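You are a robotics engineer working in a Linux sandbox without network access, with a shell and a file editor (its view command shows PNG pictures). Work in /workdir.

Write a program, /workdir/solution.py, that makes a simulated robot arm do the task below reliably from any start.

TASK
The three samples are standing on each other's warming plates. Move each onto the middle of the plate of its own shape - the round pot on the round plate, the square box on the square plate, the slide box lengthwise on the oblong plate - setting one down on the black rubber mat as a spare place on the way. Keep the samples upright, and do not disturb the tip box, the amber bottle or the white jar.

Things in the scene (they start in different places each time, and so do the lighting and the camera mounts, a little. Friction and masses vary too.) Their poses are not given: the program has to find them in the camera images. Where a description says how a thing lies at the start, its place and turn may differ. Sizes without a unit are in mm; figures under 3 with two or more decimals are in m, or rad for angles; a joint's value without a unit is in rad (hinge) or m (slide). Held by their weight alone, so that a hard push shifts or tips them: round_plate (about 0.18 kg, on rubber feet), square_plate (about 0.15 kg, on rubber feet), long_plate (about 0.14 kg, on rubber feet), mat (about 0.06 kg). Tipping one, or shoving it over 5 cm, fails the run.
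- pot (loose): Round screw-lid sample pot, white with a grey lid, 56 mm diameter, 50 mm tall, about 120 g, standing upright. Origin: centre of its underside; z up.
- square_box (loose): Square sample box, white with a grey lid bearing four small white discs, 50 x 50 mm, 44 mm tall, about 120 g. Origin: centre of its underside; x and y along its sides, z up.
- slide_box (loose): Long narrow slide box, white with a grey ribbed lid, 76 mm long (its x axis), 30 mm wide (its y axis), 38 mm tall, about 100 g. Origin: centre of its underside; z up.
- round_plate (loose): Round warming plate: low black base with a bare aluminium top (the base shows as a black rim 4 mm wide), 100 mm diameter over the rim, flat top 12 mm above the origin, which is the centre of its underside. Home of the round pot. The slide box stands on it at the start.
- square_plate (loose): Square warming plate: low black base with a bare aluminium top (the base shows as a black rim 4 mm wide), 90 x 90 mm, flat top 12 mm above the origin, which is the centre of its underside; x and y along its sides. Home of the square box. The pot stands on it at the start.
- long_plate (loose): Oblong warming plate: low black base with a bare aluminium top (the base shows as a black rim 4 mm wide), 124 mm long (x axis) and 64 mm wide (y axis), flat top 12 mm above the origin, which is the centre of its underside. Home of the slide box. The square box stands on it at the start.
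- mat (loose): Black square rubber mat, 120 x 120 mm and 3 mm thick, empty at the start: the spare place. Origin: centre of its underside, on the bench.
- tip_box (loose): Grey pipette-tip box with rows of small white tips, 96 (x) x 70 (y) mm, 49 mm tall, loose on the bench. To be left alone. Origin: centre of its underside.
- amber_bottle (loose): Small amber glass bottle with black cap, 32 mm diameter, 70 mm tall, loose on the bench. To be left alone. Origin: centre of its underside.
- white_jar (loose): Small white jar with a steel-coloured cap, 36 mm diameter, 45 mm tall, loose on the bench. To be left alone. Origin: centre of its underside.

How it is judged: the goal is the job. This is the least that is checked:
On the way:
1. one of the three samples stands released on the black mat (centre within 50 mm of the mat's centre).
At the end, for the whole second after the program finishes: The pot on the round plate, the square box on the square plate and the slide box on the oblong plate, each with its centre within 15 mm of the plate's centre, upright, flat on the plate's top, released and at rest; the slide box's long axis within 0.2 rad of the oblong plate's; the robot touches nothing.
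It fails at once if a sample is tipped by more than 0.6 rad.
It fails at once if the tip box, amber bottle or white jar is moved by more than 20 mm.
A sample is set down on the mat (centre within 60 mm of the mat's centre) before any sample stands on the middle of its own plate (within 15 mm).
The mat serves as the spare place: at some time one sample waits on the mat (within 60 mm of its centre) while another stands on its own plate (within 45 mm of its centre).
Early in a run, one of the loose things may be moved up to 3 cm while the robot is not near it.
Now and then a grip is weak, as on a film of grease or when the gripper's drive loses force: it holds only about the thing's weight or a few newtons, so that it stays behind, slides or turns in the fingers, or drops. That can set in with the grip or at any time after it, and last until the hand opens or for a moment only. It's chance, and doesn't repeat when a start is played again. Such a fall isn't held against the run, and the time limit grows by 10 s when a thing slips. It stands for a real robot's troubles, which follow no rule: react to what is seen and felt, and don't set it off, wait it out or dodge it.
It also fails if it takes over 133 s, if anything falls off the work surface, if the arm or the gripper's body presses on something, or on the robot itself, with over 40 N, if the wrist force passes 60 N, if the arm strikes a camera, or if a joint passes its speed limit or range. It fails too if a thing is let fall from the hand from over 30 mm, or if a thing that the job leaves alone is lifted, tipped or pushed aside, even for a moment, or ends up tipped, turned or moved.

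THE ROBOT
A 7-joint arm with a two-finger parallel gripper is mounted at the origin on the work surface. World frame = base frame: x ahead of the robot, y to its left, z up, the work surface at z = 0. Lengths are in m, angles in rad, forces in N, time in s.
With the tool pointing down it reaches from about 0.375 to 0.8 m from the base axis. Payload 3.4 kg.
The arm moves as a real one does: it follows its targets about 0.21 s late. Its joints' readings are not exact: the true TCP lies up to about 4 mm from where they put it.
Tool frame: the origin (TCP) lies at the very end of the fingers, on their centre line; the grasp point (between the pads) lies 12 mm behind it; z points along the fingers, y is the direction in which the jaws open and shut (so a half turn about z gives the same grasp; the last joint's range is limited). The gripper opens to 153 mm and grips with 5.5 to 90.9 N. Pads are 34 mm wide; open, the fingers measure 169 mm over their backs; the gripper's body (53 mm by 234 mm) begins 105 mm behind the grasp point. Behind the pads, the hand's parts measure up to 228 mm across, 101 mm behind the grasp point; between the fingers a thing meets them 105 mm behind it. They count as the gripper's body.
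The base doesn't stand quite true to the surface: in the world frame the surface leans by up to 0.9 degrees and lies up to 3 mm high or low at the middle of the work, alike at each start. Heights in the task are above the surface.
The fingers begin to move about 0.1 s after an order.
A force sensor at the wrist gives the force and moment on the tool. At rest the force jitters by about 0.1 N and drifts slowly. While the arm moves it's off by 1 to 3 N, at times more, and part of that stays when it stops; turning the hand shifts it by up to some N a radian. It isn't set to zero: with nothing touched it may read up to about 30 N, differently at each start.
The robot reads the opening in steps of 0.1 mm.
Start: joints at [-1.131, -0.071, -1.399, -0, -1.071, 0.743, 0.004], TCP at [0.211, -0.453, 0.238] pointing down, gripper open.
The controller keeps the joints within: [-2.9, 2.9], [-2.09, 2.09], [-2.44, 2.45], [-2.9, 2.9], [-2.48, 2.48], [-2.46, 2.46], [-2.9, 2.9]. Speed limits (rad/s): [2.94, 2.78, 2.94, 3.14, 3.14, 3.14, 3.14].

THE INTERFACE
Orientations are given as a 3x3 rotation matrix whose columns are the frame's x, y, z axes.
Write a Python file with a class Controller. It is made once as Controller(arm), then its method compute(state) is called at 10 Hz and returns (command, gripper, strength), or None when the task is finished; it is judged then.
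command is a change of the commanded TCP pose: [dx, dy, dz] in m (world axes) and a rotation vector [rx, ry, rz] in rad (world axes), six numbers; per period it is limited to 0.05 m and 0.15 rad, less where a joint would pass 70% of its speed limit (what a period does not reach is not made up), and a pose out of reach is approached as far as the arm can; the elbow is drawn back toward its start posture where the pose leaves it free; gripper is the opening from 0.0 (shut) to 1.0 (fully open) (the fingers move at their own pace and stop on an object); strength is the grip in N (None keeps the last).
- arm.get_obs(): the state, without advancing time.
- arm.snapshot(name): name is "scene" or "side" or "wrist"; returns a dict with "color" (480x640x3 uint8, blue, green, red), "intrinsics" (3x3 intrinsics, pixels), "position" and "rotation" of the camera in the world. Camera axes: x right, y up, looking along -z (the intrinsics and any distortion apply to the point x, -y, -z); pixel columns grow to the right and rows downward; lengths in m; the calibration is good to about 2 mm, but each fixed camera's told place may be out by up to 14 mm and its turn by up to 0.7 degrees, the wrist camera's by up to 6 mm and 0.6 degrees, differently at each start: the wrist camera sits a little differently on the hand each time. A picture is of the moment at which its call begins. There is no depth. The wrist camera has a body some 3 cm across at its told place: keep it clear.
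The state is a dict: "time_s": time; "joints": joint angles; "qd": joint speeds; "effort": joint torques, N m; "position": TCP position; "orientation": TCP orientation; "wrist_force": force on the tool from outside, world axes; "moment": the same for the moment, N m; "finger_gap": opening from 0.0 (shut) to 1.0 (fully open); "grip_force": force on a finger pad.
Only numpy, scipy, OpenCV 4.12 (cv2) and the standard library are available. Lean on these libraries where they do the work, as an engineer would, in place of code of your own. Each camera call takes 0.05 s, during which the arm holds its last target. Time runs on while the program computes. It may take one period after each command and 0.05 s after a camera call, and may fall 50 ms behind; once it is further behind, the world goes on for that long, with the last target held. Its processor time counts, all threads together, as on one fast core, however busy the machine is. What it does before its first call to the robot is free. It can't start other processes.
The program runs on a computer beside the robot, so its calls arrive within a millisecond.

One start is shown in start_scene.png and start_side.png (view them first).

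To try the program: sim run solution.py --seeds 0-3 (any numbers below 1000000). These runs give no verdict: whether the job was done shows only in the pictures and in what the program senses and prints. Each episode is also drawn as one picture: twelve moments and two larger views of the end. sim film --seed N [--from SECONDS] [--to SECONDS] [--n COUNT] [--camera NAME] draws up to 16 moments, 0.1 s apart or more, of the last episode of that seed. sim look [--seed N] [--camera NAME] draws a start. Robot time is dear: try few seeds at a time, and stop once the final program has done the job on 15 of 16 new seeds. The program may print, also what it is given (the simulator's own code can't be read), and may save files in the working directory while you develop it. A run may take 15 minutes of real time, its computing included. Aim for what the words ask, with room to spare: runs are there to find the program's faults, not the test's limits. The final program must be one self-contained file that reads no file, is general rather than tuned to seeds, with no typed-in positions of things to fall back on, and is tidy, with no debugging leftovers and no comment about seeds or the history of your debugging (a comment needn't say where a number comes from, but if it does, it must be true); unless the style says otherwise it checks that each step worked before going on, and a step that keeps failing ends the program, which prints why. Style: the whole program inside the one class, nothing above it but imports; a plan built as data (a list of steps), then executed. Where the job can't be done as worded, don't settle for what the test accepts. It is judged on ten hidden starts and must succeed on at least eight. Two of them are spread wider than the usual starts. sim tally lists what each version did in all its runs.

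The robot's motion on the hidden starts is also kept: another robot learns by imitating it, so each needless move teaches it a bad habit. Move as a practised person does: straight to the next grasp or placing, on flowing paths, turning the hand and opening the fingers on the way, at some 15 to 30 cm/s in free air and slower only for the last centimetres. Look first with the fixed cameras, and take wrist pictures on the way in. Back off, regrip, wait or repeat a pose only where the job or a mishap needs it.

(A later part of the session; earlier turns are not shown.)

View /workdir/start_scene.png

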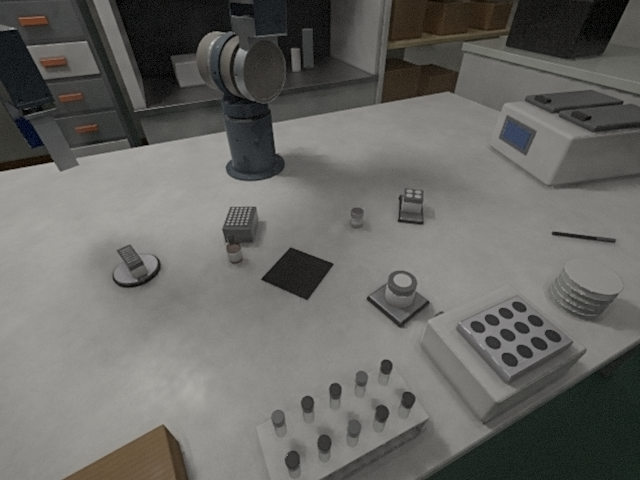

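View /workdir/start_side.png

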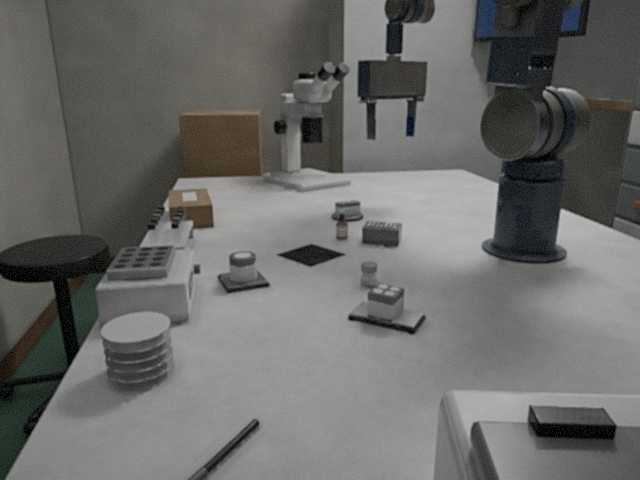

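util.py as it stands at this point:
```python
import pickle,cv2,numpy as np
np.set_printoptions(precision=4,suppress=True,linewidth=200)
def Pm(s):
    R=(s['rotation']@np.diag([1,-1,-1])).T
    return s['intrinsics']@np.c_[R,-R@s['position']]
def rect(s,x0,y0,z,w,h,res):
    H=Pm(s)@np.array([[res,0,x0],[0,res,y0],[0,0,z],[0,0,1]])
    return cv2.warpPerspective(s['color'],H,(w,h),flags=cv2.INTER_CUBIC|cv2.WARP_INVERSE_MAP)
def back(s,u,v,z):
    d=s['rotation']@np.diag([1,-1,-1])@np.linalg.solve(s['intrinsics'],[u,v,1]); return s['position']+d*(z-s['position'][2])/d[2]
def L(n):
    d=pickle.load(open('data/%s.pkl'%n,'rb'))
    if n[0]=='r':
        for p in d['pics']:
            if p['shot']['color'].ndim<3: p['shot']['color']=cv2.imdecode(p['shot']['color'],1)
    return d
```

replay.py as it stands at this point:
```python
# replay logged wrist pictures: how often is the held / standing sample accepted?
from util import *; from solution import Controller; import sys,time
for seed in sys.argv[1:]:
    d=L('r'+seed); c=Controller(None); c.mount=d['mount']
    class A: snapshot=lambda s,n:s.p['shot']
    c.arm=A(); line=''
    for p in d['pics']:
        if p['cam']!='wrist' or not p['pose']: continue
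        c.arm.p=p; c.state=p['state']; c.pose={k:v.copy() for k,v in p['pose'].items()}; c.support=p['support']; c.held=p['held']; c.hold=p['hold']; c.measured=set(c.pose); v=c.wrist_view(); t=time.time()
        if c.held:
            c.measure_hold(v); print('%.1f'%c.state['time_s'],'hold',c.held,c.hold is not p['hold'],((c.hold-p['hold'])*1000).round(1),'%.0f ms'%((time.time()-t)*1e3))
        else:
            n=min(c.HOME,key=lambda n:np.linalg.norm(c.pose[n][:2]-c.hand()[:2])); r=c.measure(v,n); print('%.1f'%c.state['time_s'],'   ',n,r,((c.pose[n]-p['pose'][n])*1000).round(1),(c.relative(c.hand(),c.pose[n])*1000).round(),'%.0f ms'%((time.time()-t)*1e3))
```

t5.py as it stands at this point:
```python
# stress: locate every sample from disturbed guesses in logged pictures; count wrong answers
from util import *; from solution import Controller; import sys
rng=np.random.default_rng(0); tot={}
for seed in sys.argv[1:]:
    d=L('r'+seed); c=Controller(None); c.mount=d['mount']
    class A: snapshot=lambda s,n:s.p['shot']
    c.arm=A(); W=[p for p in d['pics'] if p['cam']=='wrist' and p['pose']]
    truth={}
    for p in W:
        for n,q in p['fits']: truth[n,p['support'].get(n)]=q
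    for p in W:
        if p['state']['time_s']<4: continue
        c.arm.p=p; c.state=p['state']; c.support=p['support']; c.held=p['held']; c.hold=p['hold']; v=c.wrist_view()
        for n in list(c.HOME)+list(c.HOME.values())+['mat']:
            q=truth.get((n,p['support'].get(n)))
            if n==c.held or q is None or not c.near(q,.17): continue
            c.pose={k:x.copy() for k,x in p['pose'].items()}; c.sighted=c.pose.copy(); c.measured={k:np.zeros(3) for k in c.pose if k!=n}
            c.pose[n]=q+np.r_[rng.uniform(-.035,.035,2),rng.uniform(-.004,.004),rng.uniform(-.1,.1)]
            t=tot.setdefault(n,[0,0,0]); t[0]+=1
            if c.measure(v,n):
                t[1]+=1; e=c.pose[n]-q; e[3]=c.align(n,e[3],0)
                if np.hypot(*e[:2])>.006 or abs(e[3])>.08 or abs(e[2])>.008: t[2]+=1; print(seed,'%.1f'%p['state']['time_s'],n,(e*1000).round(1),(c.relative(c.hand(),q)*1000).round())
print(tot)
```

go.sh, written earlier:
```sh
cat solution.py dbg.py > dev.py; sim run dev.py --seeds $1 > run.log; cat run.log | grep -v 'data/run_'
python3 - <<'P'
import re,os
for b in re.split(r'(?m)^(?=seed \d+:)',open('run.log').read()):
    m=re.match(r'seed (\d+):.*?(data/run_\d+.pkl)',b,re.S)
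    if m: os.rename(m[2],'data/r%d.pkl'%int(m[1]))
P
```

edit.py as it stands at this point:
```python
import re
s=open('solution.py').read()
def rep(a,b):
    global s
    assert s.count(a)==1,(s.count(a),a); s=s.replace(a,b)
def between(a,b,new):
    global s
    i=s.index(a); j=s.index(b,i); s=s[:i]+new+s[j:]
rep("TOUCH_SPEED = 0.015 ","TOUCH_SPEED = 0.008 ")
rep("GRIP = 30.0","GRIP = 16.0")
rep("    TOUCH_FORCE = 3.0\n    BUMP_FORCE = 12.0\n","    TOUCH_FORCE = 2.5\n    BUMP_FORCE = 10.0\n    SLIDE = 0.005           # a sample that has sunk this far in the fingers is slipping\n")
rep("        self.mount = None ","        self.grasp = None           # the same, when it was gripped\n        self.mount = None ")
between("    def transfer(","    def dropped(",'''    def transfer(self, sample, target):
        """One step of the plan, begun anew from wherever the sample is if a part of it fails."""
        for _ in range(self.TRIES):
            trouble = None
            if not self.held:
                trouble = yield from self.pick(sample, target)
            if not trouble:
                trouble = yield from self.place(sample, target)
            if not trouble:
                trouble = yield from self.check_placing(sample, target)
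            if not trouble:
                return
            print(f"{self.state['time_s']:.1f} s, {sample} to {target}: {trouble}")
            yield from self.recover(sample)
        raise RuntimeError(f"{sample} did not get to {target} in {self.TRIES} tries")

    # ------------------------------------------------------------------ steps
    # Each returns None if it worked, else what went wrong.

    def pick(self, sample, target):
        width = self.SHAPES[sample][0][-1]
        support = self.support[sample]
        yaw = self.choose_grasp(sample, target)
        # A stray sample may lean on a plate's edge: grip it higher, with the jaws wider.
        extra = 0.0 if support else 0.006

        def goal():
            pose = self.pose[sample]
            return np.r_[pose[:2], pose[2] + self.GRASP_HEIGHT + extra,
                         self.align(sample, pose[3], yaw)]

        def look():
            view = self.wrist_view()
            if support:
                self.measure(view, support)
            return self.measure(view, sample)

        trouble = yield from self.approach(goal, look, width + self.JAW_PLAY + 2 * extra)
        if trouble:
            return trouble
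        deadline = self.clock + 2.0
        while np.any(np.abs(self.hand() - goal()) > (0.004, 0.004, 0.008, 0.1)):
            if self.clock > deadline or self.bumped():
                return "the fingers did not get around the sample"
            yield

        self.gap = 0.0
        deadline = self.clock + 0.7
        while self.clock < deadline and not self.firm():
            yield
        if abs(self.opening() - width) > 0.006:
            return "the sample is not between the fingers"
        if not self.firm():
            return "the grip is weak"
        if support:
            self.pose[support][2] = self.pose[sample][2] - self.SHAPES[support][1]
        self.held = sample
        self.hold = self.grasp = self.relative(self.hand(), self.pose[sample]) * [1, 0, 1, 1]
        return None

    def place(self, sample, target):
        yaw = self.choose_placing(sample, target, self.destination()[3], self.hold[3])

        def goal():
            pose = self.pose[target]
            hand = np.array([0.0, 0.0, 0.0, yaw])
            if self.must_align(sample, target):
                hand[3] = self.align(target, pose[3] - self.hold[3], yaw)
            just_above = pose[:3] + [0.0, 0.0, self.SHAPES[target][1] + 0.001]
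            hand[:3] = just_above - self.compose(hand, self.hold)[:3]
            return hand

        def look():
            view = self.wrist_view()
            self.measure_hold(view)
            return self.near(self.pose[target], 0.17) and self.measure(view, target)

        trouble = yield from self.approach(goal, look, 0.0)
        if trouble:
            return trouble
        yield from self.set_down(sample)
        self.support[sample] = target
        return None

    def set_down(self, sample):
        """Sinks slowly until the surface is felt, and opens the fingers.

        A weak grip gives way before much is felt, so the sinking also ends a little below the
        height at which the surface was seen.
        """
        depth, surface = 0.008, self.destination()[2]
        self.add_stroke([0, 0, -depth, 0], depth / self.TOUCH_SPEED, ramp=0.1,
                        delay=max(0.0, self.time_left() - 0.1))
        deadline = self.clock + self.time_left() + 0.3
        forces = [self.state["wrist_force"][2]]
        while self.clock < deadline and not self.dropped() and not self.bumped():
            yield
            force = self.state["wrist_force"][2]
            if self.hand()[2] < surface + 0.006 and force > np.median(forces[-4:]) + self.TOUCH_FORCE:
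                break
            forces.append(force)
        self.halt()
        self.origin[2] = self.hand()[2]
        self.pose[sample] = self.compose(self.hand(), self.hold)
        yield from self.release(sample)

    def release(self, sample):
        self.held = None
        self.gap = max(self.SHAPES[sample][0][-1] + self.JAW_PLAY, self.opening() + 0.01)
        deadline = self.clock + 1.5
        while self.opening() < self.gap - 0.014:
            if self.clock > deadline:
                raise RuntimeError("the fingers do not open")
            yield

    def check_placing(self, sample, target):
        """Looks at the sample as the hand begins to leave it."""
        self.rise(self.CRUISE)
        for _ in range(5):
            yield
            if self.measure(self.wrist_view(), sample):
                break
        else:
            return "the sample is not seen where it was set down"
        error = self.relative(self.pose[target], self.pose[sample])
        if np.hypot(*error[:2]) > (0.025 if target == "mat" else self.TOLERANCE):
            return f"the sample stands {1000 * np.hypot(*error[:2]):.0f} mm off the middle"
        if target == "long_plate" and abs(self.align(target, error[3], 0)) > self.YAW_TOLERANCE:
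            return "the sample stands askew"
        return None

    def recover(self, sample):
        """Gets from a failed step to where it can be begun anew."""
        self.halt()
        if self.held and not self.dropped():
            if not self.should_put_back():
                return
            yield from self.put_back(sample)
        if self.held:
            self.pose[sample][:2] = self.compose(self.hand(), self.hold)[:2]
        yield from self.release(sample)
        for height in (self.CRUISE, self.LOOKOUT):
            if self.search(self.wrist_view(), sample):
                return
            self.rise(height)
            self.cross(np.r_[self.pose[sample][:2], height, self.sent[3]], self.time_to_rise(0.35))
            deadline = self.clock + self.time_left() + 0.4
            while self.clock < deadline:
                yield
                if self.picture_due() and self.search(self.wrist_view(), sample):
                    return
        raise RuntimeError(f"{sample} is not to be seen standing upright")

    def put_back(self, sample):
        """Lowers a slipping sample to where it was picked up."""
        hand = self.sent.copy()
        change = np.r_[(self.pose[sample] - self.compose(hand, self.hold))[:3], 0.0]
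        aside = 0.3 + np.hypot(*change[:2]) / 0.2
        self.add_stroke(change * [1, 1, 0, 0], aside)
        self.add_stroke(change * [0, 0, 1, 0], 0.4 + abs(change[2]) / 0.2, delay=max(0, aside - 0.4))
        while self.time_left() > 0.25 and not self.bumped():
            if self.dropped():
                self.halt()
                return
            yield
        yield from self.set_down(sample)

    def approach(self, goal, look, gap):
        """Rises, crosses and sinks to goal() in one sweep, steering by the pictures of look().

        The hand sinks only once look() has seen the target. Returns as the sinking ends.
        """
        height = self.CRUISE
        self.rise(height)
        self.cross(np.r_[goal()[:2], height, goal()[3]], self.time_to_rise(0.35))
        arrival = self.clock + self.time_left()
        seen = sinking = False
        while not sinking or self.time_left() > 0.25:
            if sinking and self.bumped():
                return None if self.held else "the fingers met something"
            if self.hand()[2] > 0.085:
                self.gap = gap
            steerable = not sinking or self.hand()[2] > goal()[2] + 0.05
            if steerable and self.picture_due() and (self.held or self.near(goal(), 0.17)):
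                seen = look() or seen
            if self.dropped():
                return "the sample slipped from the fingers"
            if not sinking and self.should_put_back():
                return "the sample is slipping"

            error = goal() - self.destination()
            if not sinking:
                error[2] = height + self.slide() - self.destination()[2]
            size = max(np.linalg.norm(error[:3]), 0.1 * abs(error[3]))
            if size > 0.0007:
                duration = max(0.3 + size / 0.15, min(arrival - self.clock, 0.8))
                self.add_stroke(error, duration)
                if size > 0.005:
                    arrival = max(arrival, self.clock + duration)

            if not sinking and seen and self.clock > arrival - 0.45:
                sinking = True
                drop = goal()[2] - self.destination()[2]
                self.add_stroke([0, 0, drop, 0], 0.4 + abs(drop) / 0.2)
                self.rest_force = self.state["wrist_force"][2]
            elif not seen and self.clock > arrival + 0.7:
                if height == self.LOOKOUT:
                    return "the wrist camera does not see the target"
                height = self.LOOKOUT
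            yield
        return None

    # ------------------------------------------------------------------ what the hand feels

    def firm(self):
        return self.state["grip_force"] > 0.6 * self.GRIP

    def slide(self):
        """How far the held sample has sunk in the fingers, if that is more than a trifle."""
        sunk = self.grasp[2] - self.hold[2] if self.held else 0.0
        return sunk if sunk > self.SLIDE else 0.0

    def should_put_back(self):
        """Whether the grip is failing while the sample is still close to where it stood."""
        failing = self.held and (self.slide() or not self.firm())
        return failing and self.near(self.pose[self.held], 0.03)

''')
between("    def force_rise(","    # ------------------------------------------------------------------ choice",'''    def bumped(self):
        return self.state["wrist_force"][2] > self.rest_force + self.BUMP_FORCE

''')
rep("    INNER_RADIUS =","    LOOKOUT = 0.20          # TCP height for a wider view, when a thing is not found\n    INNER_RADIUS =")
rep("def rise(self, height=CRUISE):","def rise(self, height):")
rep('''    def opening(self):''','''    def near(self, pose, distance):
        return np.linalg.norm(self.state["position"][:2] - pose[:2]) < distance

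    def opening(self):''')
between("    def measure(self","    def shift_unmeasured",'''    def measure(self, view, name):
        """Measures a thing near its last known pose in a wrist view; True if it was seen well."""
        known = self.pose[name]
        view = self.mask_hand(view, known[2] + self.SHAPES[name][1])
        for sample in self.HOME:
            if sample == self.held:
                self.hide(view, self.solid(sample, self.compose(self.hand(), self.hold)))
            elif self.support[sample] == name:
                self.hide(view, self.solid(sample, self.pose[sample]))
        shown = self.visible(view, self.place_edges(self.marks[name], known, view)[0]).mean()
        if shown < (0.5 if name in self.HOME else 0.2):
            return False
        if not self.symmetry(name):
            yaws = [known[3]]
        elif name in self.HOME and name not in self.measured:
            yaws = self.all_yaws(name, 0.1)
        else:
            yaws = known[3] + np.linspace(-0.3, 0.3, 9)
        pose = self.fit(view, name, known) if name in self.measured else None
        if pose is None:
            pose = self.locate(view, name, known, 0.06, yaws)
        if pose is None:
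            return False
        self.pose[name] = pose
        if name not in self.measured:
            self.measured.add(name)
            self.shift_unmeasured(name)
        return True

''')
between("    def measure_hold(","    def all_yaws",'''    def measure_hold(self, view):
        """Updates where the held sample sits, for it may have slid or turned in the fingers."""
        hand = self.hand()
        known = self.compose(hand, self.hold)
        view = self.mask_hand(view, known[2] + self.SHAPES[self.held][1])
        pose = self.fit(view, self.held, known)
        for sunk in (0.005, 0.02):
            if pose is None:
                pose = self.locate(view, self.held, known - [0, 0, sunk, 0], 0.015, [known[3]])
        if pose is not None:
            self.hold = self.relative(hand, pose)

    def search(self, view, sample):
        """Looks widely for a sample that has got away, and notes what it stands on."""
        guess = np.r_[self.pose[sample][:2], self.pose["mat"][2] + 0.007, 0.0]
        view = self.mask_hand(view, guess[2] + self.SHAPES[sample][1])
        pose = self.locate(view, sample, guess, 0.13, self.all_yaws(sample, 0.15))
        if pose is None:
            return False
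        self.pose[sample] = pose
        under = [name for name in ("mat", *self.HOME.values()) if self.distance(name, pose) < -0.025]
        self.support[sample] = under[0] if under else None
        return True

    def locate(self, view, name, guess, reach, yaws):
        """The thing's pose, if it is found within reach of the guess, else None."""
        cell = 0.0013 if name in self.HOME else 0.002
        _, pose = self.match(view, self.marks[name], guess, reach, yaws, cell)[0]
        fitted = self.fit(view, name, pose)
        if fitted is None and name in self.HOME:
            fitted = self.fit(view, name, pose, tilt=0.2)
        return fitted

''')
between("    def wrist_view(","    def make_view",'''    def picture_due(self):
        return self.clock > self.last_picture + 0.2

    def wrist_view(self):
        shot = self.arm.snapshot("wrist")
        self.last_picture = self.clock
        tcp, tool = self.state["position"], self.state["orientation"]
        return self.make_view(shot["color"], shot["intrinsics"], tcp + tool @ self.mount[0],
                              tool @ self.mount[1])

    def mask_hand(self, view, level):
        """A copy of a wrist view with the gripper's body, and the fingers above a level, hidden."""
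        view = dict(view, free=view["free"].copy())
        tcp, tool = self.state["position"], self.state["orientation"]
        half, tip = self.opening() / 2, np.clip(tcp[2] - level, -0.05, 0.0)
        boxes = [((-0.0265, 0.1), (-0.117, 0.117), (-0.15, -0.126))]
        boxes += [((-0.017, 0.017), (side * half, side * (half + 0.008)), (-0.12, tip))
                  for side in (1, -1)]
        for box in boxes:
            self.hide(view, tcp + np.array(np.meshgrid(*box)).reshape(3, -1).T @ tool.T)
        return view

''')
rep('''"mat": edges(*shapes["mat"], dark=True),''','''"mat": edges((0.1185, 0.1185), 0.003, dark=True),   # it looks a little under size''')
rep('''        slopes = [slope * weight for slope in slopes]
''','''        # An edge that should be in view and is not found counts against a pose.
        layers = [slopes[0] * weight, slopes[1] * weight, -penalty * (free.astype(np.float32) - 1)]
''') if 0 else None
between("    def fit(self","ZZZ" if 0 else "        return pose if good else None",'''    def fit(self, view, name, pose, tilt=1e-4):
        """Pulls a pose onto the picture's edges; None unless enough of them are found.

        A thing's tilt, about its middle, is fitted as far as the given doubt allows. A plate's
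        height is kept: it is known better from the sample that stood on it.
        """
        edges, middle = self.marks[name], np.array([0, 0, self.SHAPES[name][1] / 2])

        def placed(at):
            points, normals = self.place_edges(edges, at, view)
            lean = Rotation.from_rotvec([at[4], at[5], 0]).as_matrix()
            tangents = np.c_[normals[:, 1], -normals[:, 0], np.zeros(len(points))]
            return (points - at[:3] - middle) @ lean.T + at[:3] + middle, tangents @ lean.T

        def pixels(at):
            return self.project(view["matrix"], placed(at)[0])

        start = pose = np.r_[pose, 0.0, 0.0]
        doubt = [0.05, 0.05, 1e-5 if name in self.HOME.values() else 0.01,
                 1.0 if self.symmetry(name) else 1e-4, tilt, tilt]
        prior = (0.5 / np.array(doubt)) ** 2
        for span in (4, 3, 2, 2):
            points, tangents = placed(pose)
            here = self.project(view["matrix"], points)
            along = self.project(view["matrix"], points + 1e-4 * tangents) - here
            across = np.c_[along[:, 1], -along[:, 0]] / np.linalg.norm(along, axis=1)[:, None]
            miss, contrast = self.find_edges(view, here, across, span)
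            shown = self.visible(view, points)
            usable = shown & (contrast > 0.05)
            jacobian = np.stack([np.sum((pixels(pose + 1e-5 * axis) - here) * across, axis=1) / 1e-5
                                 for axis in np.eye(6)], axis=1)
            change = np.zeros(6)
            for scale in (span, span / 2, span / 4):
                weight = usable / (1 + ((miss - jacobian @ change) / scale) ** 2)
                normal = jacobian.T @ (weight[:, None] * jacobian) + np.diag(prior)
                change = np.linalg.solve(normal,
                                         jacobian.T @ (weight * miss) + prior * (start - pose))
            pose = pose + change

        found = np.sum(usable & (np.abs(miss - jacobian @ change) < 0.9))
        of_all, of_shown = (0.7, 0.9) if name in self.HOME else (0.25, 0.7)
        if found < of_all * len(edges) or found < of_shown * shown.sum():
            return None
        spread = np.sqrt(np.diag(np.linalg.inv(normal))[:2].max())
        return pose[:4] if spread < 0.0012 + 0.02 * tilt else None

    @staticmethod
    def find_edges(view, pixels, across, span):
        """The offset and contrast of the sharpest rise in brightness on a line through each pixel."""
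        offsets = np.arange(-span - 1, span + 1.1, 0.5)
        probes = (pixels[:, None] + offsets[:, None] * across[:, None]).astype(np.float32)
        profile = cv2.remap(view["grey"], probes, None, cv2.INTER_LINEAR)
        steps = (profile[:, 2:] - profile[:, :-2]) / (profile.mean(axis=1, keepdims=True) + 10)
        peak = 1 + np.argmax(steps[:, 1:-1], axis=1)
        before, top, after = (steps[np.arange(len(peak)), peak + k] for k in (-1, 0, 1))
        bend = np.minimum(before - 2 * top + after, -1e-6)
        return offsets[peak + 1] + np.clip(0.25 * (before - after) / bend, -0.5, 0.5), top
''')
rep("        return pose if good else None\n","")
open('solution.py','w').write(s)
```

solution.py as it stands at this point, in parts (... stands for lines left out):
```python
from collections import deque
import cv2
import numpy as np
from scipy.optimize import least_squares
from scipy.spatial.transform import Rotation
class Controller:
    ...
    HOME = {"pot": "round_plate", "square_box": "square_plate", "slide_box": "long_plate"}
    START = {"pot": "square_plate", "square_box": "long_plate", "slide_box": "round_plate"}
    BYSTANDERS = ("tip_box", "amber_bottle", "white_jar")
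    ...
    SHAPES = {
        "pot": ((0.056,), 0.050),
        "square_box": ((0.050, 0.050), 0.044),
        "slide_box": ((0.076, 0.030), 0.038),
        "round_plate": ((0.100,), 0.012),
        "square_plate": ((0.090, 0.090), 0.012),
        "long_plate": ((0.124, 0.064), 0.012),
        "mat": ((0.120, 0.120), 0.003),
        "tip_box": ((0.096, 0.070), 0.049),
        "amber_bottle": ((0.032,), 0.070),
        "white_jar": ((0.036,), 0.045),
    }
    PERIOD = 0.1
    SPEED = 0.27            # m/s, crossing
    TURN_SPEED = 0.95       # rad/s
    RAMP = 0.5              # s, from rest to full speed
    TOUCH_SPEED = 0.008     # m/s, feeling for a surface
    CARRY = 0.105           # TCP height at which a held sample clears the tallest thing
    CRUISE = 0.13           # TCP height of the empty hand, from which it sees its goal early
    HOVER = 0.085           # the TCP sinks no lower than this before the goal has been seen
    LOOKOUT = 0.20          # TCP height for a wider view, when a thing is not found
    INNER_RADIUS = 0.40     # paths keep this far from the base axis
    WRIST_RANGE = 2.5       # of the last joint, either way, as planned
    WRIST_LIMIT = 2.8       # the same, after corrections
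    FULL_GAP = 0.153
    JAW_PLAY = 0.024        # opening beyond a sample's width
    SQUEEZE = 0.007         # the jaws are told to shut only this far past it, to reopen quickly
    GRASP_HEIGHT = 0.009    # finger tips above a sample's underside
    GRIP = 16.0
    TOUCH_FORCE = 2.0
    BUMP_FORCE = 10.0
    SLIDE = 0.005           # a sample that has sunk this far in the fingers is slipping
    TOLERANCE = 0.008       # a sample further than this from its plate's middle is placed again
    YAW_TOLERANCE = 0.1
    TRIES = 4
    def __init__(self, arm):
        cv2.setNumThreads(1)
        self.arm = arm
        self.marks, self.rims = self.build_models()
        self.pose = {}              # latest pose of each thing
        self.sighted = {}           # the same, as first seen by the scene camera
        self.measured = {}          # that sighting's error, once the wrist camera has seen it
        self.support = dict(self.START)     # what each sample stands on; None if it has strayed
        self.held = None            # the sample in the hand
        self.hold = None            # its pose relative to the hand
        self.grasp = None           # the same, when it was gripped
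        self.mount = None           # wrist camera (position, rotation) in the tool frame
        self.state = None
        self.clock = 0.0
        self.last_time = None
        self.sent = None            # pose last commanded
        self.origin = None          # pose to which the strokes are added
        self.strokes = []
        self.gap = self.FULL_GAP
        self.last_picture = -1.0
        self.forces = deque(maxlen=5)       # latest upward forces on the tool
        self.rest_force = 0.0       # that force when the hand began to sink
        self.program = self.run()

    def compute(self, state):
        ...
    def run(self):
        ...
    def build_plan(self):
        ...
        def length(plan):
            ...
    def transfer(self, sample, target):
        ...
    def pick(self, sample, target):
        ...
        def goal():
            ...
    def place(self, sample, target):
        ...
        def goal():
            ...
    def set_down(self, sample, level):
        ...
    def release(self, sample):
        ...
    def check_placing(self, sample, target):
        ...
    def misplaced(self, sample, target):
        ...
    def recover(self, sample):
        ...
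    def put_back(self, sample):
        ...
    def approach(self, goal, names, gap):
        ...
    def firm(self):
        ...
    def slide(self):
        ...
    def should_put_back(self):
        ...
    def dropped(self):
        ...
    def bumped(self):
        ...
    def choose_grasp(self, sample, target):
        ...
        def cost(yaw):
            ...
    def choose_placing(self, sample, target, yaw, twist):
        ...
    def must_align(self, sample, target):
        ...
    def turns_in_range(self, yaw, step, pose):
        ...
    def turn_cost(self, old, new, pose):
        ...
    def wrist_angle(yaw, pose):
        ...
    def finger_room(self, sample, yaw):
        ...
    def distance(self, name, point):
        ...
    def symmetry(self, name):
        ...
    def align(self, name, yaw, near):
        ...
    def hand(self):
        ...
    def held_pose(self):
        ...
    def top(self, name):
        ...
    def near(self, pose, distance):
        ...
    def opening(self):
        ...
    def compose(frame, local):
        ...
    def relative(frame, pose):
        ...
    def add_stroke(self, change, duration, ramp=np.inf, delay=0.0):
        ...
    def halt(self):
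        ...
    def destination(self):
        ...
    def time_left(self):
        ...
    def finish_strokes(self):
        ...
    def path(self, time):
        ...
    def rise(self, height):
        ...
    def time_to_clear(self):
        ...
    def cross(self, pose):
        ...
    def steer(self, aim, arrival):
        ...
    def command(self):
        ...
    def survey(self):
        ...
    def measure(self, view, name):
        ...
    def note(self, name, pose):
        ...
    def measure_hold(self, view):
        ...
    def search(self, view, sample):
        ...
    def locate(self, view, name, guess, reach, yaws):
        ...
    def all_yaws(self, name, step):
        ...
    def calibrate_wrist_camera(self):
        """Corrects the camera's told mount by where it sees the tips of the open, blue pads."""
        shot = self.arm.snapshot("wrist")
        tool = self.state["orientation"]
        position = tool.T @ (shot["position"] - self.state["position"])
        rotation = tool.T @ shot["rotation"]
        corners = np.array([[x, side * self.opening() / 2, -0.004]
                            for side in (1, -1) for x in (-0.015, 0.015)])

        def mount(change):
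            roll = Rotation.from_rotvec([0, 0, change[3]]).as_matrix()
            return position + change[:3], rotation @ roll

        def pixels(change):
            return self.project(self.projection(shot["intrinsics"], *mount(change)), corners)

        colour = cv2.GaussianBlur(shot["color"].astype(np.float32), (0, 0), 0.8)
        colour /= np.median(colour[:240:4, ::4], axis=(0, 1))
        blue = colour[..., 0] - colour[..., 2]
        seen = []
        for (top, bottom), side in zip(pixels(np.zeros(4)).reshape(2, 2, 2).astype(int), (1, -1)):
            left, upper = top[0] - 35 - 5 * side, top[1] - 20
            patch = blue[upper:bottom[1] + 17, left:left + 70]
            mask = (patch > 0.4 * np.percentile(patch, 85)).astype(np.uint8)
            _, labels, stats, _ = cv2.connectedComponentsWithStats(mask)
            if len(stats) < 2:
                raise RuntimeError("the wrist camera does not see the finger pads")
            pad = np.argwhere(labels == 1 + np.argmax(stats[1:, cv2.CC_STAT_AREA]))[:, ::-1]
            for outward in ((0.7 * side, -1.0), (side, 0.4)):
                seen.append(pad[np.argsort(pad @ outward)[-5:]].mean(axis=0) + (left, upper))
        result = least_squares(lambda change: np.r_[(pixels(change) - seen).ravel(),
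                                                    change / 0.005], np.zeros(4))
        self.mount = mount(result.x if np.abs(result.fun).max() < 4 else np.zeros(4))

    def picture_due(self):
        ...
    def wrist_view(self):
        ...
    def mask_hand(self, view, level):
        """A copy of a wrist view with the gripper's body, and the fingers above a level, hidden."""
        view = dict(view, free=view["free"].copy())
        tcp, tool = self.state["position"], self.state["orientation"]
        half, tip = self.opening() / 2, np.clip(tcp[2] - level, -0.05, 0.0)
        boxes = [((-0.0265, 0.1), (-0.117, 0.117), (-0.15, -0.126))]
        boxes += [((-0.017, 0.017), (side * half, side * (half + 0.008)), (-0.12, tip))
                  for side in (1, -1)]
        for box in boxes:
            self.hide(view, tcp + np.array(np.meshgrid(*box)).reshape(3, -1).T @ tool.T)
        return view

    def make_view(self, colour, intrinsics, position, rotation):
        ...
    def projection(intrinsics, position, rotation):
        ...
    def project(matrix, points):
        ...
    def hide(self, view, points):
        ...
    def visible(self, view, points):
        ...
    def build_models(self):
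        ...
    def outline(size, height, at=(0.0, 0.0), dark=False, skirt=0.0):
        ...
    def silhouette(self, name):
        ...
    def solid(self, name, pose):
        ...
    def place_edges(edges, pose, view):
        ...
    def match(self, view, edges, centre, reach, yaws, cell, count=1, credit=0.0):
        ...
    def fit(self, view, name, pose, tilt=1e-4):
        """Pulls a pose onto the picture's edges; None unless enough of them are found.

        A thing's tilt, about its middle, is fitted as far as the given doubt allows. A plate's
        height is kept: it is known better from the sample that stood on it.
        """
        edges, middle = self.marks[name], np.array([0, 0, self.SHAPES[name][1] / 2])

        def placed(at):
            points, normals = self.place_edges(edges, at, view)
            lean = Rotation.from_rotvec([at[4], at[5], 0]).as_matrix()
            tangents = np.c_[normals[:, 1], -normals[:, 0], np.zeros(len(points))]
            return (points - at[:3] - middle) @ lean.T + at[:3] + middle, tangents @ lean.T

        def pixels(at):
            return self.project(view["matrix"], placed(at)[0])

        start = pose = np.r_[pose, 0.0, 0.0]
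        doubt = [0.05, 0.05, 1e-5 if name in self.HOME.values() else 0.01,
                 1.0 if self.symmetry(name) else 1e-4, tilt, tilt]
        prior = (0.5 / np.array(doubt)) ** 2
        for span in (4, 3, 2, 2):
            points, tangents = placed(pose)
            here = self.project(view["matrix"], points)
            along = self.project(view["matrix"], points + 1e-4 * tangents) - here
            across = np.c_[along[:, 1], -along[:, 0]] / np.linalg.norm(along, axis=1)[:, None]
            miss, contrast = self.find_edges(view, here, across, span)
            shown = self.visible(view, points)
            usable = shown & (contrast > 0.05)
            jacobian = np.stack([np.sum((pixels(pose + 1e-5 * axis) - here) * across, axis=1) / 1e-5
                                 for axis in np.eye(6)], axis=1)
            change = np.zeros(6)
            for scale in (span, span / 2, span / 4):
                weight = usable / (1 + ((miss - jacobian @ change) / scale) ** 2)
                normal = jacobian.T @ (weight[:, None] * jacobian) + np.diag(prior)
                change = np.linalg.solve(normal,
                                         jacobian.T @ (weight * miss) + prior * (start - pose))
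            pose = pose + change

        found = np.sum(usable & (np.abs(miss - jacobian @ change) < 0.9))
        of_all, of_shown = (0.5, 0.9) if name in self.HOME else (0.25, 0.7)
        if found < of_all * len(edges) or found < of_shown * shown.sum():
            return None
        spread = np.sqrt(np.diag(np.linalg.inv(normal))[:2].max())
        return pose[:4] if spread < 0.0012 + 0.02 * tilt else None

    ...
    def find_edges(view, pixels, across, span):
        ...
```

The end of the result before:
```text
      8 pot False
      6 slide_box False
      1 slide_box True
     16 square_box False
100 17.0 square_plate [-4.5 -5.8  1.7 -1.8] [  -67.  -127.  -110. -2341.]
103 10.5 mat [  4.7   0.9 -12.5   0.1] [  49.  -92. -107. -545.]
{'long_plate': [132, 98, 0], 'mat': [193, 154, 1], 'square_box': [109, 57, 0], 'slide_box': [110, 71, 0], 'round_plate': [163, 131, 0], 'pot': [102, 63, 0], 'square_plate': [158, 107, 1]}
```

```bash
cd /workdir; python3 - <<'E'
from util import *; from solution import Controller
ims=[]
d=L('r102'); c=Controller(None); print(d['mount'][0])
ps=[p for p in d['pics'] if p['cam']=='wrist' and p['held']]
for p in ps[2::5][:6]:
    class A: snapshot=lambda s,n:p['shot']
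    c.arm=A(); c.mount=d['mount']; c.state=p['state']; c.hold=p['hold']; q=c.held_pose(); n=p['held']; v=c.mask_hand(c.wrist_view(),q[2]+c.SHAPES[n][1]); im=p['shot']['color'].copy()
    im[v['free']==0,2]+=30
    im=cv2.resize(im,None,fx=4,fy=4)
    X=c.place_edges(c.marks[n],q,v)[0]; print(c.visible(v,X).mean())
    for u in c.project(v['matrix'],X): cv2.circle(im,(int(u[0]*4+2),int(u[1]*4+2)),1,(0,255,0),-1)
    ims.append(im[900:1440,800:1440])
cv2.imwrite('m.png',np.vstack([np.hstack(ims[i*3:i*3+3]) for i in range(2)]))
E
```

View /workdir/m.png

```text
[-0.0655 -0.0193 -0.2058]
0.8461538461538461
0.8461538461538461
0.8511904761904762
0.7735849056603774
0.7735849056603774
0.8461538461538461
```

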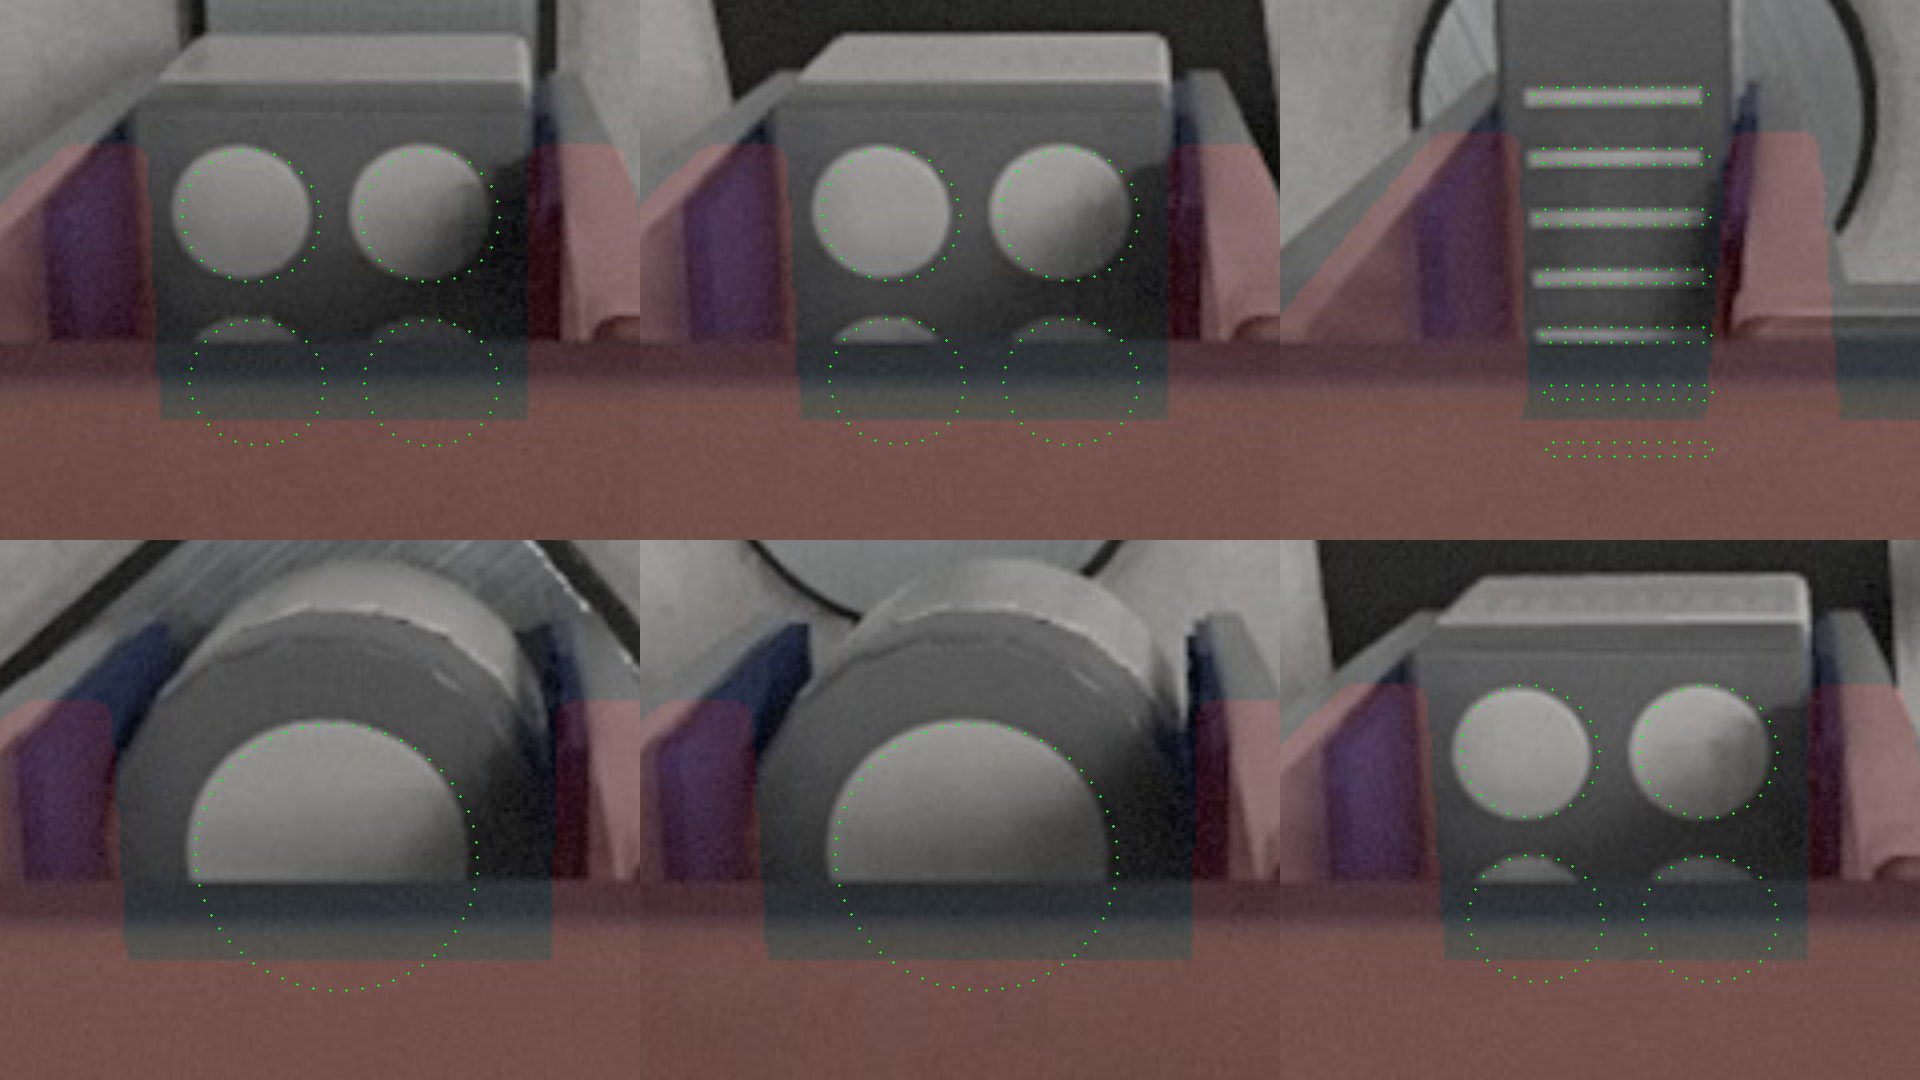

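```bash
cd /workdir; cat > edit7.py <<'E'
exec(open('edit.py').read().split('rep("TOUCH_SPEED')[0])
rep("        self.state = None\n","        self.horizon = None         # row of its picture at which the gripper's body begins\n        self.state = None\n")
rep('''        blue = colour[..., 0] - colour[..., 2]
''','''        darkening = -np.diff(colour[280:390, 200:380].mean(axis=(1, 2)))
        self.horizon = 280 + np.argmax(darkening > 0.5 * darkening.max()) - 2
        blue = (colour[..., 0] - colour[..., 2])[:self.horizon]
''')
rep('''        boxes = [((-0.0265, 0.1), (-0.117, 0.117), (-0.15, -0.126))]
        boxes += [((-0.017, 0.017), (side * half, side * (half + 0.008)), (-0.12, tip))
                  for side in (1, -1)]
        for box in boxes:
            self.hide(view, tcp + np.array(np.meshgrid(*box)).reshape(3, -1).T @ tool.T)
''','''        view["free"][self.horizon:] = 0
        for side in (1, -1):
            finger = np.meshgrid((-0.017, 0.017), (side * half, side * (half + 0.008)), (-0.12, tip))
            self.hide(view, tcp + np.reshape(finger, (3, -1)).T @ tool.T)
''')
rep('''            finger = np.meshgrid((-0.017, 0.017), (side * half, side * (half + 0.008)), (-0.12, tip))
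            self.hide(view, tcp + np.reshape(finger, (3, -1)).T @ tool.T)
''','''            finger = ((-0.017, 0.017), (side * half, side * (half + 0.008)), (-0.12, tip))
            self.hide(view, tcp + np.reshape(np.meshgrid(*finger), (3, -1)).T @ tool.T)
''')
rep("(0.5, 0.9) if name","(0.45, 0.9) if name")
open('solution.py','w').write(s)
for f in ('replay.py','t5.py'):
    t=open(f).read()
    t=t.replace("c.arm=A();","c.arm=A(); c.arm.p=d['pics'][0]; c.state=c.arm.p['state']; c.calibrate_wrist_camera();")
    open(f,'w').write(t)
E
python3 edit7.py; python3 - <<'E'
from util import *; from solution import Controller
import solution
ls=solution.least_squares
def wrap(*a):
    r=ls(*a); wrap.r=r; return r
solution.least_squares=wrap
for n in ['s%02d'%i for i in range(24)]+['r%d'%i for i in range(100,108)]:
    d=L(n); sh,st=(d['wrist'],d['state']) if n[0]=='s' else (d['pics'][0]['shot'],d['pics'][0]['state'])
    class A: snapshot=lambda s,n:sh
    c=Controller(A()); c.state=st; c.calibrate_wrist_camera(); print(n,c.horizon,(wrap.r.x*1000).round(1),np.abs(wrap.r.fun).max().round(1))
E
python3 replay.py 100 101 102 103 104 105 106 107 | grep hold | awk '{print $3,$4}' | sort | uniq -c;python3 replay.py 102 | grep hold
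```

```text
s00 341 [-3.1  1.   0.3 -1.7] 0.6
s01 335 [-2.1 -4.1 -0.1 -1. ] 1.7
s02 339 [-4.1  1.4 -2.3  6.8] 1.4
s03 329 [ 0.3 -0.2  1.4 -0.2] 0.5
s04 312 [ 0.9 -0.2 -6.1 -0.8] 1.2
s05 305 [ 4.5  1.8 -2.6  5.8] 1.4
s06 335 [-0.5  1.8  3.4  0.7] 0.7
s07 328 [-0.4 -1.5 -0.3 -3.3] 1.4
s08 333 [-1.5 -1.6 -0.1  6.2] 1.9
s09 330 [1.1 2.5 0.9 0. ] 1.3
s10 332 [-3.2 -3.7 -3.1  1.4] 1.8
s11 338 [-4.6  2.5 -3.7  2.4] 1.9
s12 326 [ 2.2 -0.8  2.5  2.6] 0.8
s13 333 [0.2 3.5 1.6 3.8] 1.0
s14 337 [-2.   1.  -0.1  2. ] 1.0
s15 328 [ 0.7 -5.7  2.8  1.4] 1.1
s16 343 [-3.2 -0.7  1.9  2.8] 2.1
s17 320 [ 3.7 -0.4  3.2  3.2] 0.9
s18 347 [-3.9  0.8  2.3  5.2] 1.7
s19 332 [-0.3 -2.6 -0.5  7.7] 1.6
s20 328 [-0.3 -0.1  0.6  5.1] 1.4
s21 321 [2.  0.6 0.5 1.1] 2.2
s22 330 [-1.5  1.  -3.2  0.3] 1.3
s23 340 [-1.4  0.5  3.   4.6] 0.9
r100 340 [-4.1 -1.1 -0.7  6. ] 2.3
r101 338 [-2.   0.4  0.6 -7.4] 1.5
r102 307 [ 3.2 -0.6 -6.5  3.3] 1.3
r103 333 [-3.   2.9 -0.4  7.1] 4.8
r104 339 [-2.6 -1.4 -1.2  2.3] 2.7
r105 323 [ 1.4  4.5  0.  -4.7] 0.9
r106 328 [ 0.4  0.2 -0.8  4.8] 5.5
r107 322 [ 0.6  1.4 -3.1 -2.5] 1.1
     80 pot True
      1 slide_box False
    108 slide_box True
    130 square_box True
4.0 hold square_box True [ 2.9 -0.5  7.1  3.3] 8 ms
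4.2 hold square_box True [ 2.9 -0.5  6.7  6.8] 7 ms
4.5 hold square_box True [ 2.5 -0.5  7.2  7.1] 8 ms
4.7 hold square_box True [ 3.2 -0.5  6.7  5.8] 8 ms
5.0 hold square_box True [ 2.8 -0.6  6.9  3.7] 8 ms
5.2 hold square_box True [ 2.8 -0.6  6.7  2.5] 8 ms
5.5 hold square_box True [ 2.8 -0.6  6.8  6.1] 8 ms
5.7 hold square_box True [ 2.8 -0.5  6.9  5. ] 9 ms
6.0 hold square_box True [ 2.8 -0.4  6.9  6.5] 8 ms
9.8 hold slide_box True [ 3.1 -0.3  7.3 10.5] 8 ms
10.1 hold slide_box True [ 3.1 -0.3  7.2 10.8] 8 ms
10.3 hold slide_box True [ 3.  -0.5  7.1  9.4] 8 ms
10.6 hold slide_box True [ 3.5 -0.   6.7 16.1] 9 ms
10.8 hold slide_box True [ 3.4 -0.2  6.9 12.9] 8 ms
11.1 hold slide_box True [ 3.3 -0.3  7.1 10.3] 9 ms
11.3 hold slide_box True [ 3.6 -0.3  6.8  7.8] 12 ms
15.5 hold pot True [ 2.9 -0.4  6.2 -0. ] 3 ms
15.7 hold pot True [ 2.9 -0.5  5.8 -0. ] 4 ms
16.0 hold pot True [ 2.6 -0.6  5.7 -0. ] 4 ms
16.2 hold pot True [ 3.3 -0.5  5.5 -0. ] 4 ms
16.5 hold pot True [ 3.  -0.4  6.3 -0. ] 4 ms
16.7 hold pot True [ 3.  -0.6  5.5 -0. ] 4 ms
17.0 hold pot True [ 3.  -0.5  5.9 -0. ] 4 ms
17.2 hold pot True [ 3.2 -0.3  6.  -0. ] 4 ms
21.6 hold square_box True [ 3.2 -0.5  6.5  7.8] 11 ms
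21.8 hold square_box True [ 3.2 -0.5  6.6  8.5] 11 ms
22.1 hold square_box True [ 3.  -0.7  6.5  6.5] 8 ms
22.3 hold square_box True [ 3.5 -0.4  6.4  8.4] 10 ms
22.6 hold square_box True [ 3.6 -0.5  6.4  7.8] 10 ms
22.8 hold square_box True [ 3.5 -0.6  6.3  9.6] 8 ms
23.1 hold square_box True [ 3.6 -0.8  6.3  7.6] 9 ms
```

```bash
cd /workdir; cat > edit8.py <<'E'
exec(open('edit.py').read().split('rep("TOUCH_SPEED')[0])
rep('''        result = least_squares(lambda change: np.r_[(pixels(change) - seen).ravel(),
                                                    change / 0.005], np.zeros(4))
        self.mount = mount(result.x if np.abs(result.fun).max() < 4 else np.zeros(4))
''','''        result = least_squares(lambda change: np.r_[(pixels(change) - seen).ravel(), change / 0.01],
                               np.zeros(4), loss="soft_l1")
        self.mount = mount(result.x if np.abs(result.fun).mean() < 1.5 else np.zeros(4))
''')
open('solution.py','w').write(s)
E
python3 edit8.py;  python3 - <<'E'
from util import *; from solution import Controller
import solution
ls=solution.least_squares
def wrap(*a,**k):
    r=ls(*a,**k); wrap.r=r; return r
solution.least_squares=wrap
for n in ['s04','s05','s21']+['r%d'%i for i in range(100,108)]:
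    d=L(n); sh,st=(d['wrist'],d['state']) if n[0]=='s' else (d['pics'][0]['shot'],d['pics'][0]['state'])
    class A: snapshot=lambda s,n:sh
    c=Controller(A()); c.state=st; c.calibrate_wrist_camera(); print(n,c.horizon,(wrap.r.x*1000).round(1),wrap.r.fun[:8].round(1),np.abs(wrap.r.fun).mean().round(1), '' if n[0]=='s' else ((d['mount'][0]-[-.0655,-.0193,-.2058])*1000).round(1))
E
python3 t5.py 100 101 102 103 104 105 106 107; bash go.sh 108-113 | grep -v -e Plan -e drawn -e printed; python3 stat.py.txt 108 109 110 111 112 113
```

```text
s04 312 [ 0.9 -0.2 -6.2 -1.1] [ 0.3 -0.5 -0.3  0.5 -0.3  0.3  0.3 -0.3] 0.3 
s05 305 [ 4.5  1.8 -2.7  7.4] [-0.1 -0.1  0.   0.4  0.3  0.6 -0.2 -1.3] 0.4 
s21 321 [2.  0.6 0.7 0.5] [ 0.9 -1.7 -0.9  2.5 -0.7  0.8  0.7 -0.9] 0.8 
r100 340 [-4.2 -1.1 -0.7  4.6] [ 0.   2.6 -0.4 -0.8  1.4  0.6 -0.6 -1.9] 0.8 [-3.9 -0.5 -1.4]
r101 338 [ -1.9   0.3   0.6 -10.2] [-0.1  0.   0.1 -0.2  0.6 -0.2 -0.6  0.4] 0.3 [-2.2  0.5  0.3]
r102 307 [ 3.1 -0.6 -6.6  4.4] [ 0.7 -0.4 -0.9  0.8 -0.3  0.3  0.4 -0.6] 0.5 [-0. -0. -0.]
r103 333 [-2.2  3.  -0.6  1.7] [ 0.2 -0.1 -0.3  0.4  2.8  0.9 -1.7 -6.8] 1.2 [-2.3  2.6 -1.6]
r104 339 [-2.4 -1.4 -1.5  0.2] [-0.1 -0.3 -0.   0.4  1.   1.3 -0.8 -3.4] 0.7 [-2.1 -1.4 -1.1]
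r105 323 [ 1.5  4.5  0.  -6.4] [ 0.4  0.1 -0.4 -0.3 -0.4 -0.3  0.4  0.5] 0.3 [ 1.3  4.6 -0.4]
r106 328 [-0.6  0.6 -1.8 -0.1] [ 5.7 -2.  -1.3  7.2 -0.7 -0.4  0.4  0.4] 1.5 [-0. -0. -0.]
r107 322 [ 0.5  1.4 -3.2 -3.1] [ 0.1 -0.4 -0.2  0.2 -0.6  1.1  0.9 -0.7] 0.4 [ 0.6  1.2 -3.7]
100 17.0 square_plate [-4.  -7.1  1.7 -4.1] [  -67.  -127.  -110. -2341.]
102 17.2 long_plate [-5.4 -3.  -3.5 -2.6] [  42.  149. -111.    0.]
102 18.8 long_plate [-5.6 -3.4 -1.8  3.1] [ 46. 153. -38.   1.]
102 18.9 long_plate [-5.3 -2.8 -1.3 -0.1] [ 47. 153. -67.   1.]
102 22.6 square_plate [-4.1 -5.1 -1.   4. ] [   52.   117.  -116. -2711.]
{'long_plate': [132, 82, 3], 'mat': [193, 155, 0], 'square_box': [109, 62, 0], 'slide_box': [110, 73, 0], 'round_plate': [163, 121, 0], 'pot': [102, 64, 0], 'square_plate': [158, 102, 2]}
seed 108: ran (26.96 s, 0.36 s of it while the program computed)
  peaks (forces smoothed over 0.04 s; joint_speed as a share of its limit): {'wrist_N': 28.79, 'joint_speed': 0.28}
      6.5 placed slide_box on mat err [ 0.02 -1.36 -0.04  0.53] touch dz -0.2
      11.5 placed pot on round_plate err [ 0.51 -0.47  0.21  0.  ] touch dz -0.2
      18.7 placed square_box on square_plate err [ 0.47 -1.09 -0.62 -0.  ] touch dz -0.7
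      24.8 placed slide_box on long_plate err [ 0.87 -0.67 -0.3  -0.  ] touch dz -0.7
    Done: each sample stands on its own plate.
seed 109: ran (25.79 s, 0.34 s of it while the program computed)
  peaks (forces smoothed over 0.04 s; joint_speed as a share of its limit): {'wrist_N': 21.16, 'joint_speed': 0.35}
      6.6 placed square_box on mat err [ 0.6  -0.59 -0.39 -0.18] touch dz -0.3
      12.0 placed slide_box on long_plate err [ 1.29 -0.78  1.29 -0.  ] touch dz 1.0
      18.1 placed pot on round_plate err [ 1.09 -0.37 -0.13  0.  ] touch dz -0.4
      23.6 placed square_box on square_plate err [ 1.27 -0.76 -0.98  0.  ] touch dz -1.0
    Done: each sample stands on its own plate.
seed 110: ran (26.8 s, 0.55 s of it while the program computed)
  peaks (forces smoothed over 0.04 s; joint_speed as a share of its limit): {'wrist_N': 20.99, 'joint_speed': 0.27}
      6.5 placed square_box on mat err [ 0.35 -0.45 -0.96 -0.57] touch dz -1.0
      11.3 placed slide_box on long_plate err [-1.15  0.66  0.12  0.  ] touch dz 0.0
      18.8 placed pot on round_plate err [ 1.48 -0.77  0.45  0.  ] touch dz 0.0
      24.6 placed square_box on square_plate err [ 0.34 -0.24 -1.31 -0.  ] touch dz -1.2
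    Done: each sample stands on its own plate.
seed 111: ran (27.3 s, 0.3 s of it while the program computed)
  peaks (forces smoothed over 0.04 s; joint_speed as a share of its limit): {'wrist_N': 24.51, 'joint_speed': 0.39}
      7.0 placed pot on mat err [ 0.71 -0.27 -0.6   0.02] touch dz -0.6
      12.4 placed square_box on square_plate err [-0.13 -1.04 -1.15  0.01] touch dz -1.9
      19.9 placed slide_box on long_plate err [ 1.16 -0.81  0.2  -0.01] touch dz -0.7
      25.1 placed pot on round_plate err [1.02 0.97 0.9  0.  ] touch dz 0.8
    Done: each sample stands on its own plate.
seed 112: ran (28.19 s, 0.49 s of it while the program computed)
  peaks (forces smoothed over 0.04 s; joint_speed as a share of its limit): {'wrist_N': 24.48, 'joint_speed': 0.27}
      6.9 placed square_box on mat err [-1.   -1.7   2.29  0.53] touch dz 2.0
      13.1 placed slide_box on long_plate err [ 0.73 -0.98  0.94 -0.01] touch dz 1.0
      19.9 placed pot on round_plate err [ 1.22 -1.02  1.07  0.  ] touch dz 0.8
      26.0 placed square_box on square_plate err [ 0.62 -0.68  0.01 -0.  ] touch dz -0.2
    Done: each sample stands on its own plate.
seed 113: ran (29.33 s, 0.53 s of it while the program computed)
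  peaks (forces smoothed over 0.04 s; joint_speed as a share of its limit): {'wrist_N': 18.41, 'joint_speed': 0.44}
      6.3 placed pot on mat err [ 0.62 -0.85  0.15 -0.02] touch dz 0.3
      12.3 placed square_box on square_plate err [-0.72 -0.79 -1.02 -0.  ] touch dz -1.2
      20.6 placed slide_box on long_plate err [ 1.1  -0.23 -0.29 -0.  ] touch dz -0.8
      27.2 placed pot on round_plate err [ 0.85  0.26 -0.12  0.  ] touch dz -0.2
    Done: each sample stands on its own plate.
6 run
108 vmax 0.28 rmin 0.403 j7 1.79 cpu 59 holdfail 0/37
    31cm x1.11 vmin7 o7/16 | 26cm x1.02 vmin17 o12/2 | 15cm x1.03 vmin13 o9/5 | 54cm x1.01 vmin15 o6/3 | 42cm x1.02 vmin14 o9/4 | 26cm x1.01 vmin14 o2/4 | 36cm x1.02 vmin13 o17/3
109 vmax 0.28 rmin 0.454 j7 0.56 cpu 66 holdfail 0/31
    26cm x1.03 vmin10 o11/4 | 23cm x1.01 vmin14 o2/4 | 29cm x1.03 vmin13 o13/2 | 47cm x1.01 vmin15 o4/2 | 23cm x1.02 vmin15 o7/6 | 23cm x1.01 vmin14 o10/1 | 29cm x1.02 vmin16 o11/7
110 vmax 0.29 rmin 0.485 j7 0.89 cpu 60 holdfail 0/36
    29cm x1.04 vmin15 o12/1 | 18cm x1.02 vmin14 o2/5 | 17cm x1.04 vmin14 o12/4 | 63cm x1.01 vmin17 o6/1 | 46cm x1.01 vmin15 o7/7 | 18cm x1.04 vmin12 o10/2 | 42cm x1.01 vmin14 o13/5
111 vmax 0.28 rmin 0.443 j7 1.41 cpu 77 holdfail 0/39
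    41cm x1.04 vmin7 o9/17 | 17cm x1.04 vmin14 o11/2 | 27cm x1.02 vmin12 o10/4 | 65cm x1.01 vmin20 o4/7 | 46cm x1.01 vmin15 o13/4 | 17cm x1.04 vmin14 o5/4 | 30cm x1.02 vmin17 o12/8
112 vmax 0.27 rmin 0.401 j7 1.20 cpu 75 holdfail 0/42
    22cm x1.04 vmin13 o15/2 | 21cm x1.04 vmin10 o5/3 | 26cm x1.03 vmin10 o4/6 | 30cm x1.03 vmin10 o8/3 | 54cm x1.01 vmin14 o8/3 | 21cm x1.04 vmin9 o7/1 | 41cm x1.01 vmin14 o12/5
113 vmax 0.28 rmin 0.464 j7 2.46 cpu 50 holdfail 0/43
    23cm x1.05 vmin15 o10/13 | 26cm x1.02 vmin14 o4/4 | 39cm x1.01 vmin16 o12/3 | 72cm x1.01 vmin15 o4/3 | 34cm x1.03 vmin9 o5/5 | 25cm x1.01 vmin14 o10/1 | 56cm x1.01 vmin15 o10/6
```

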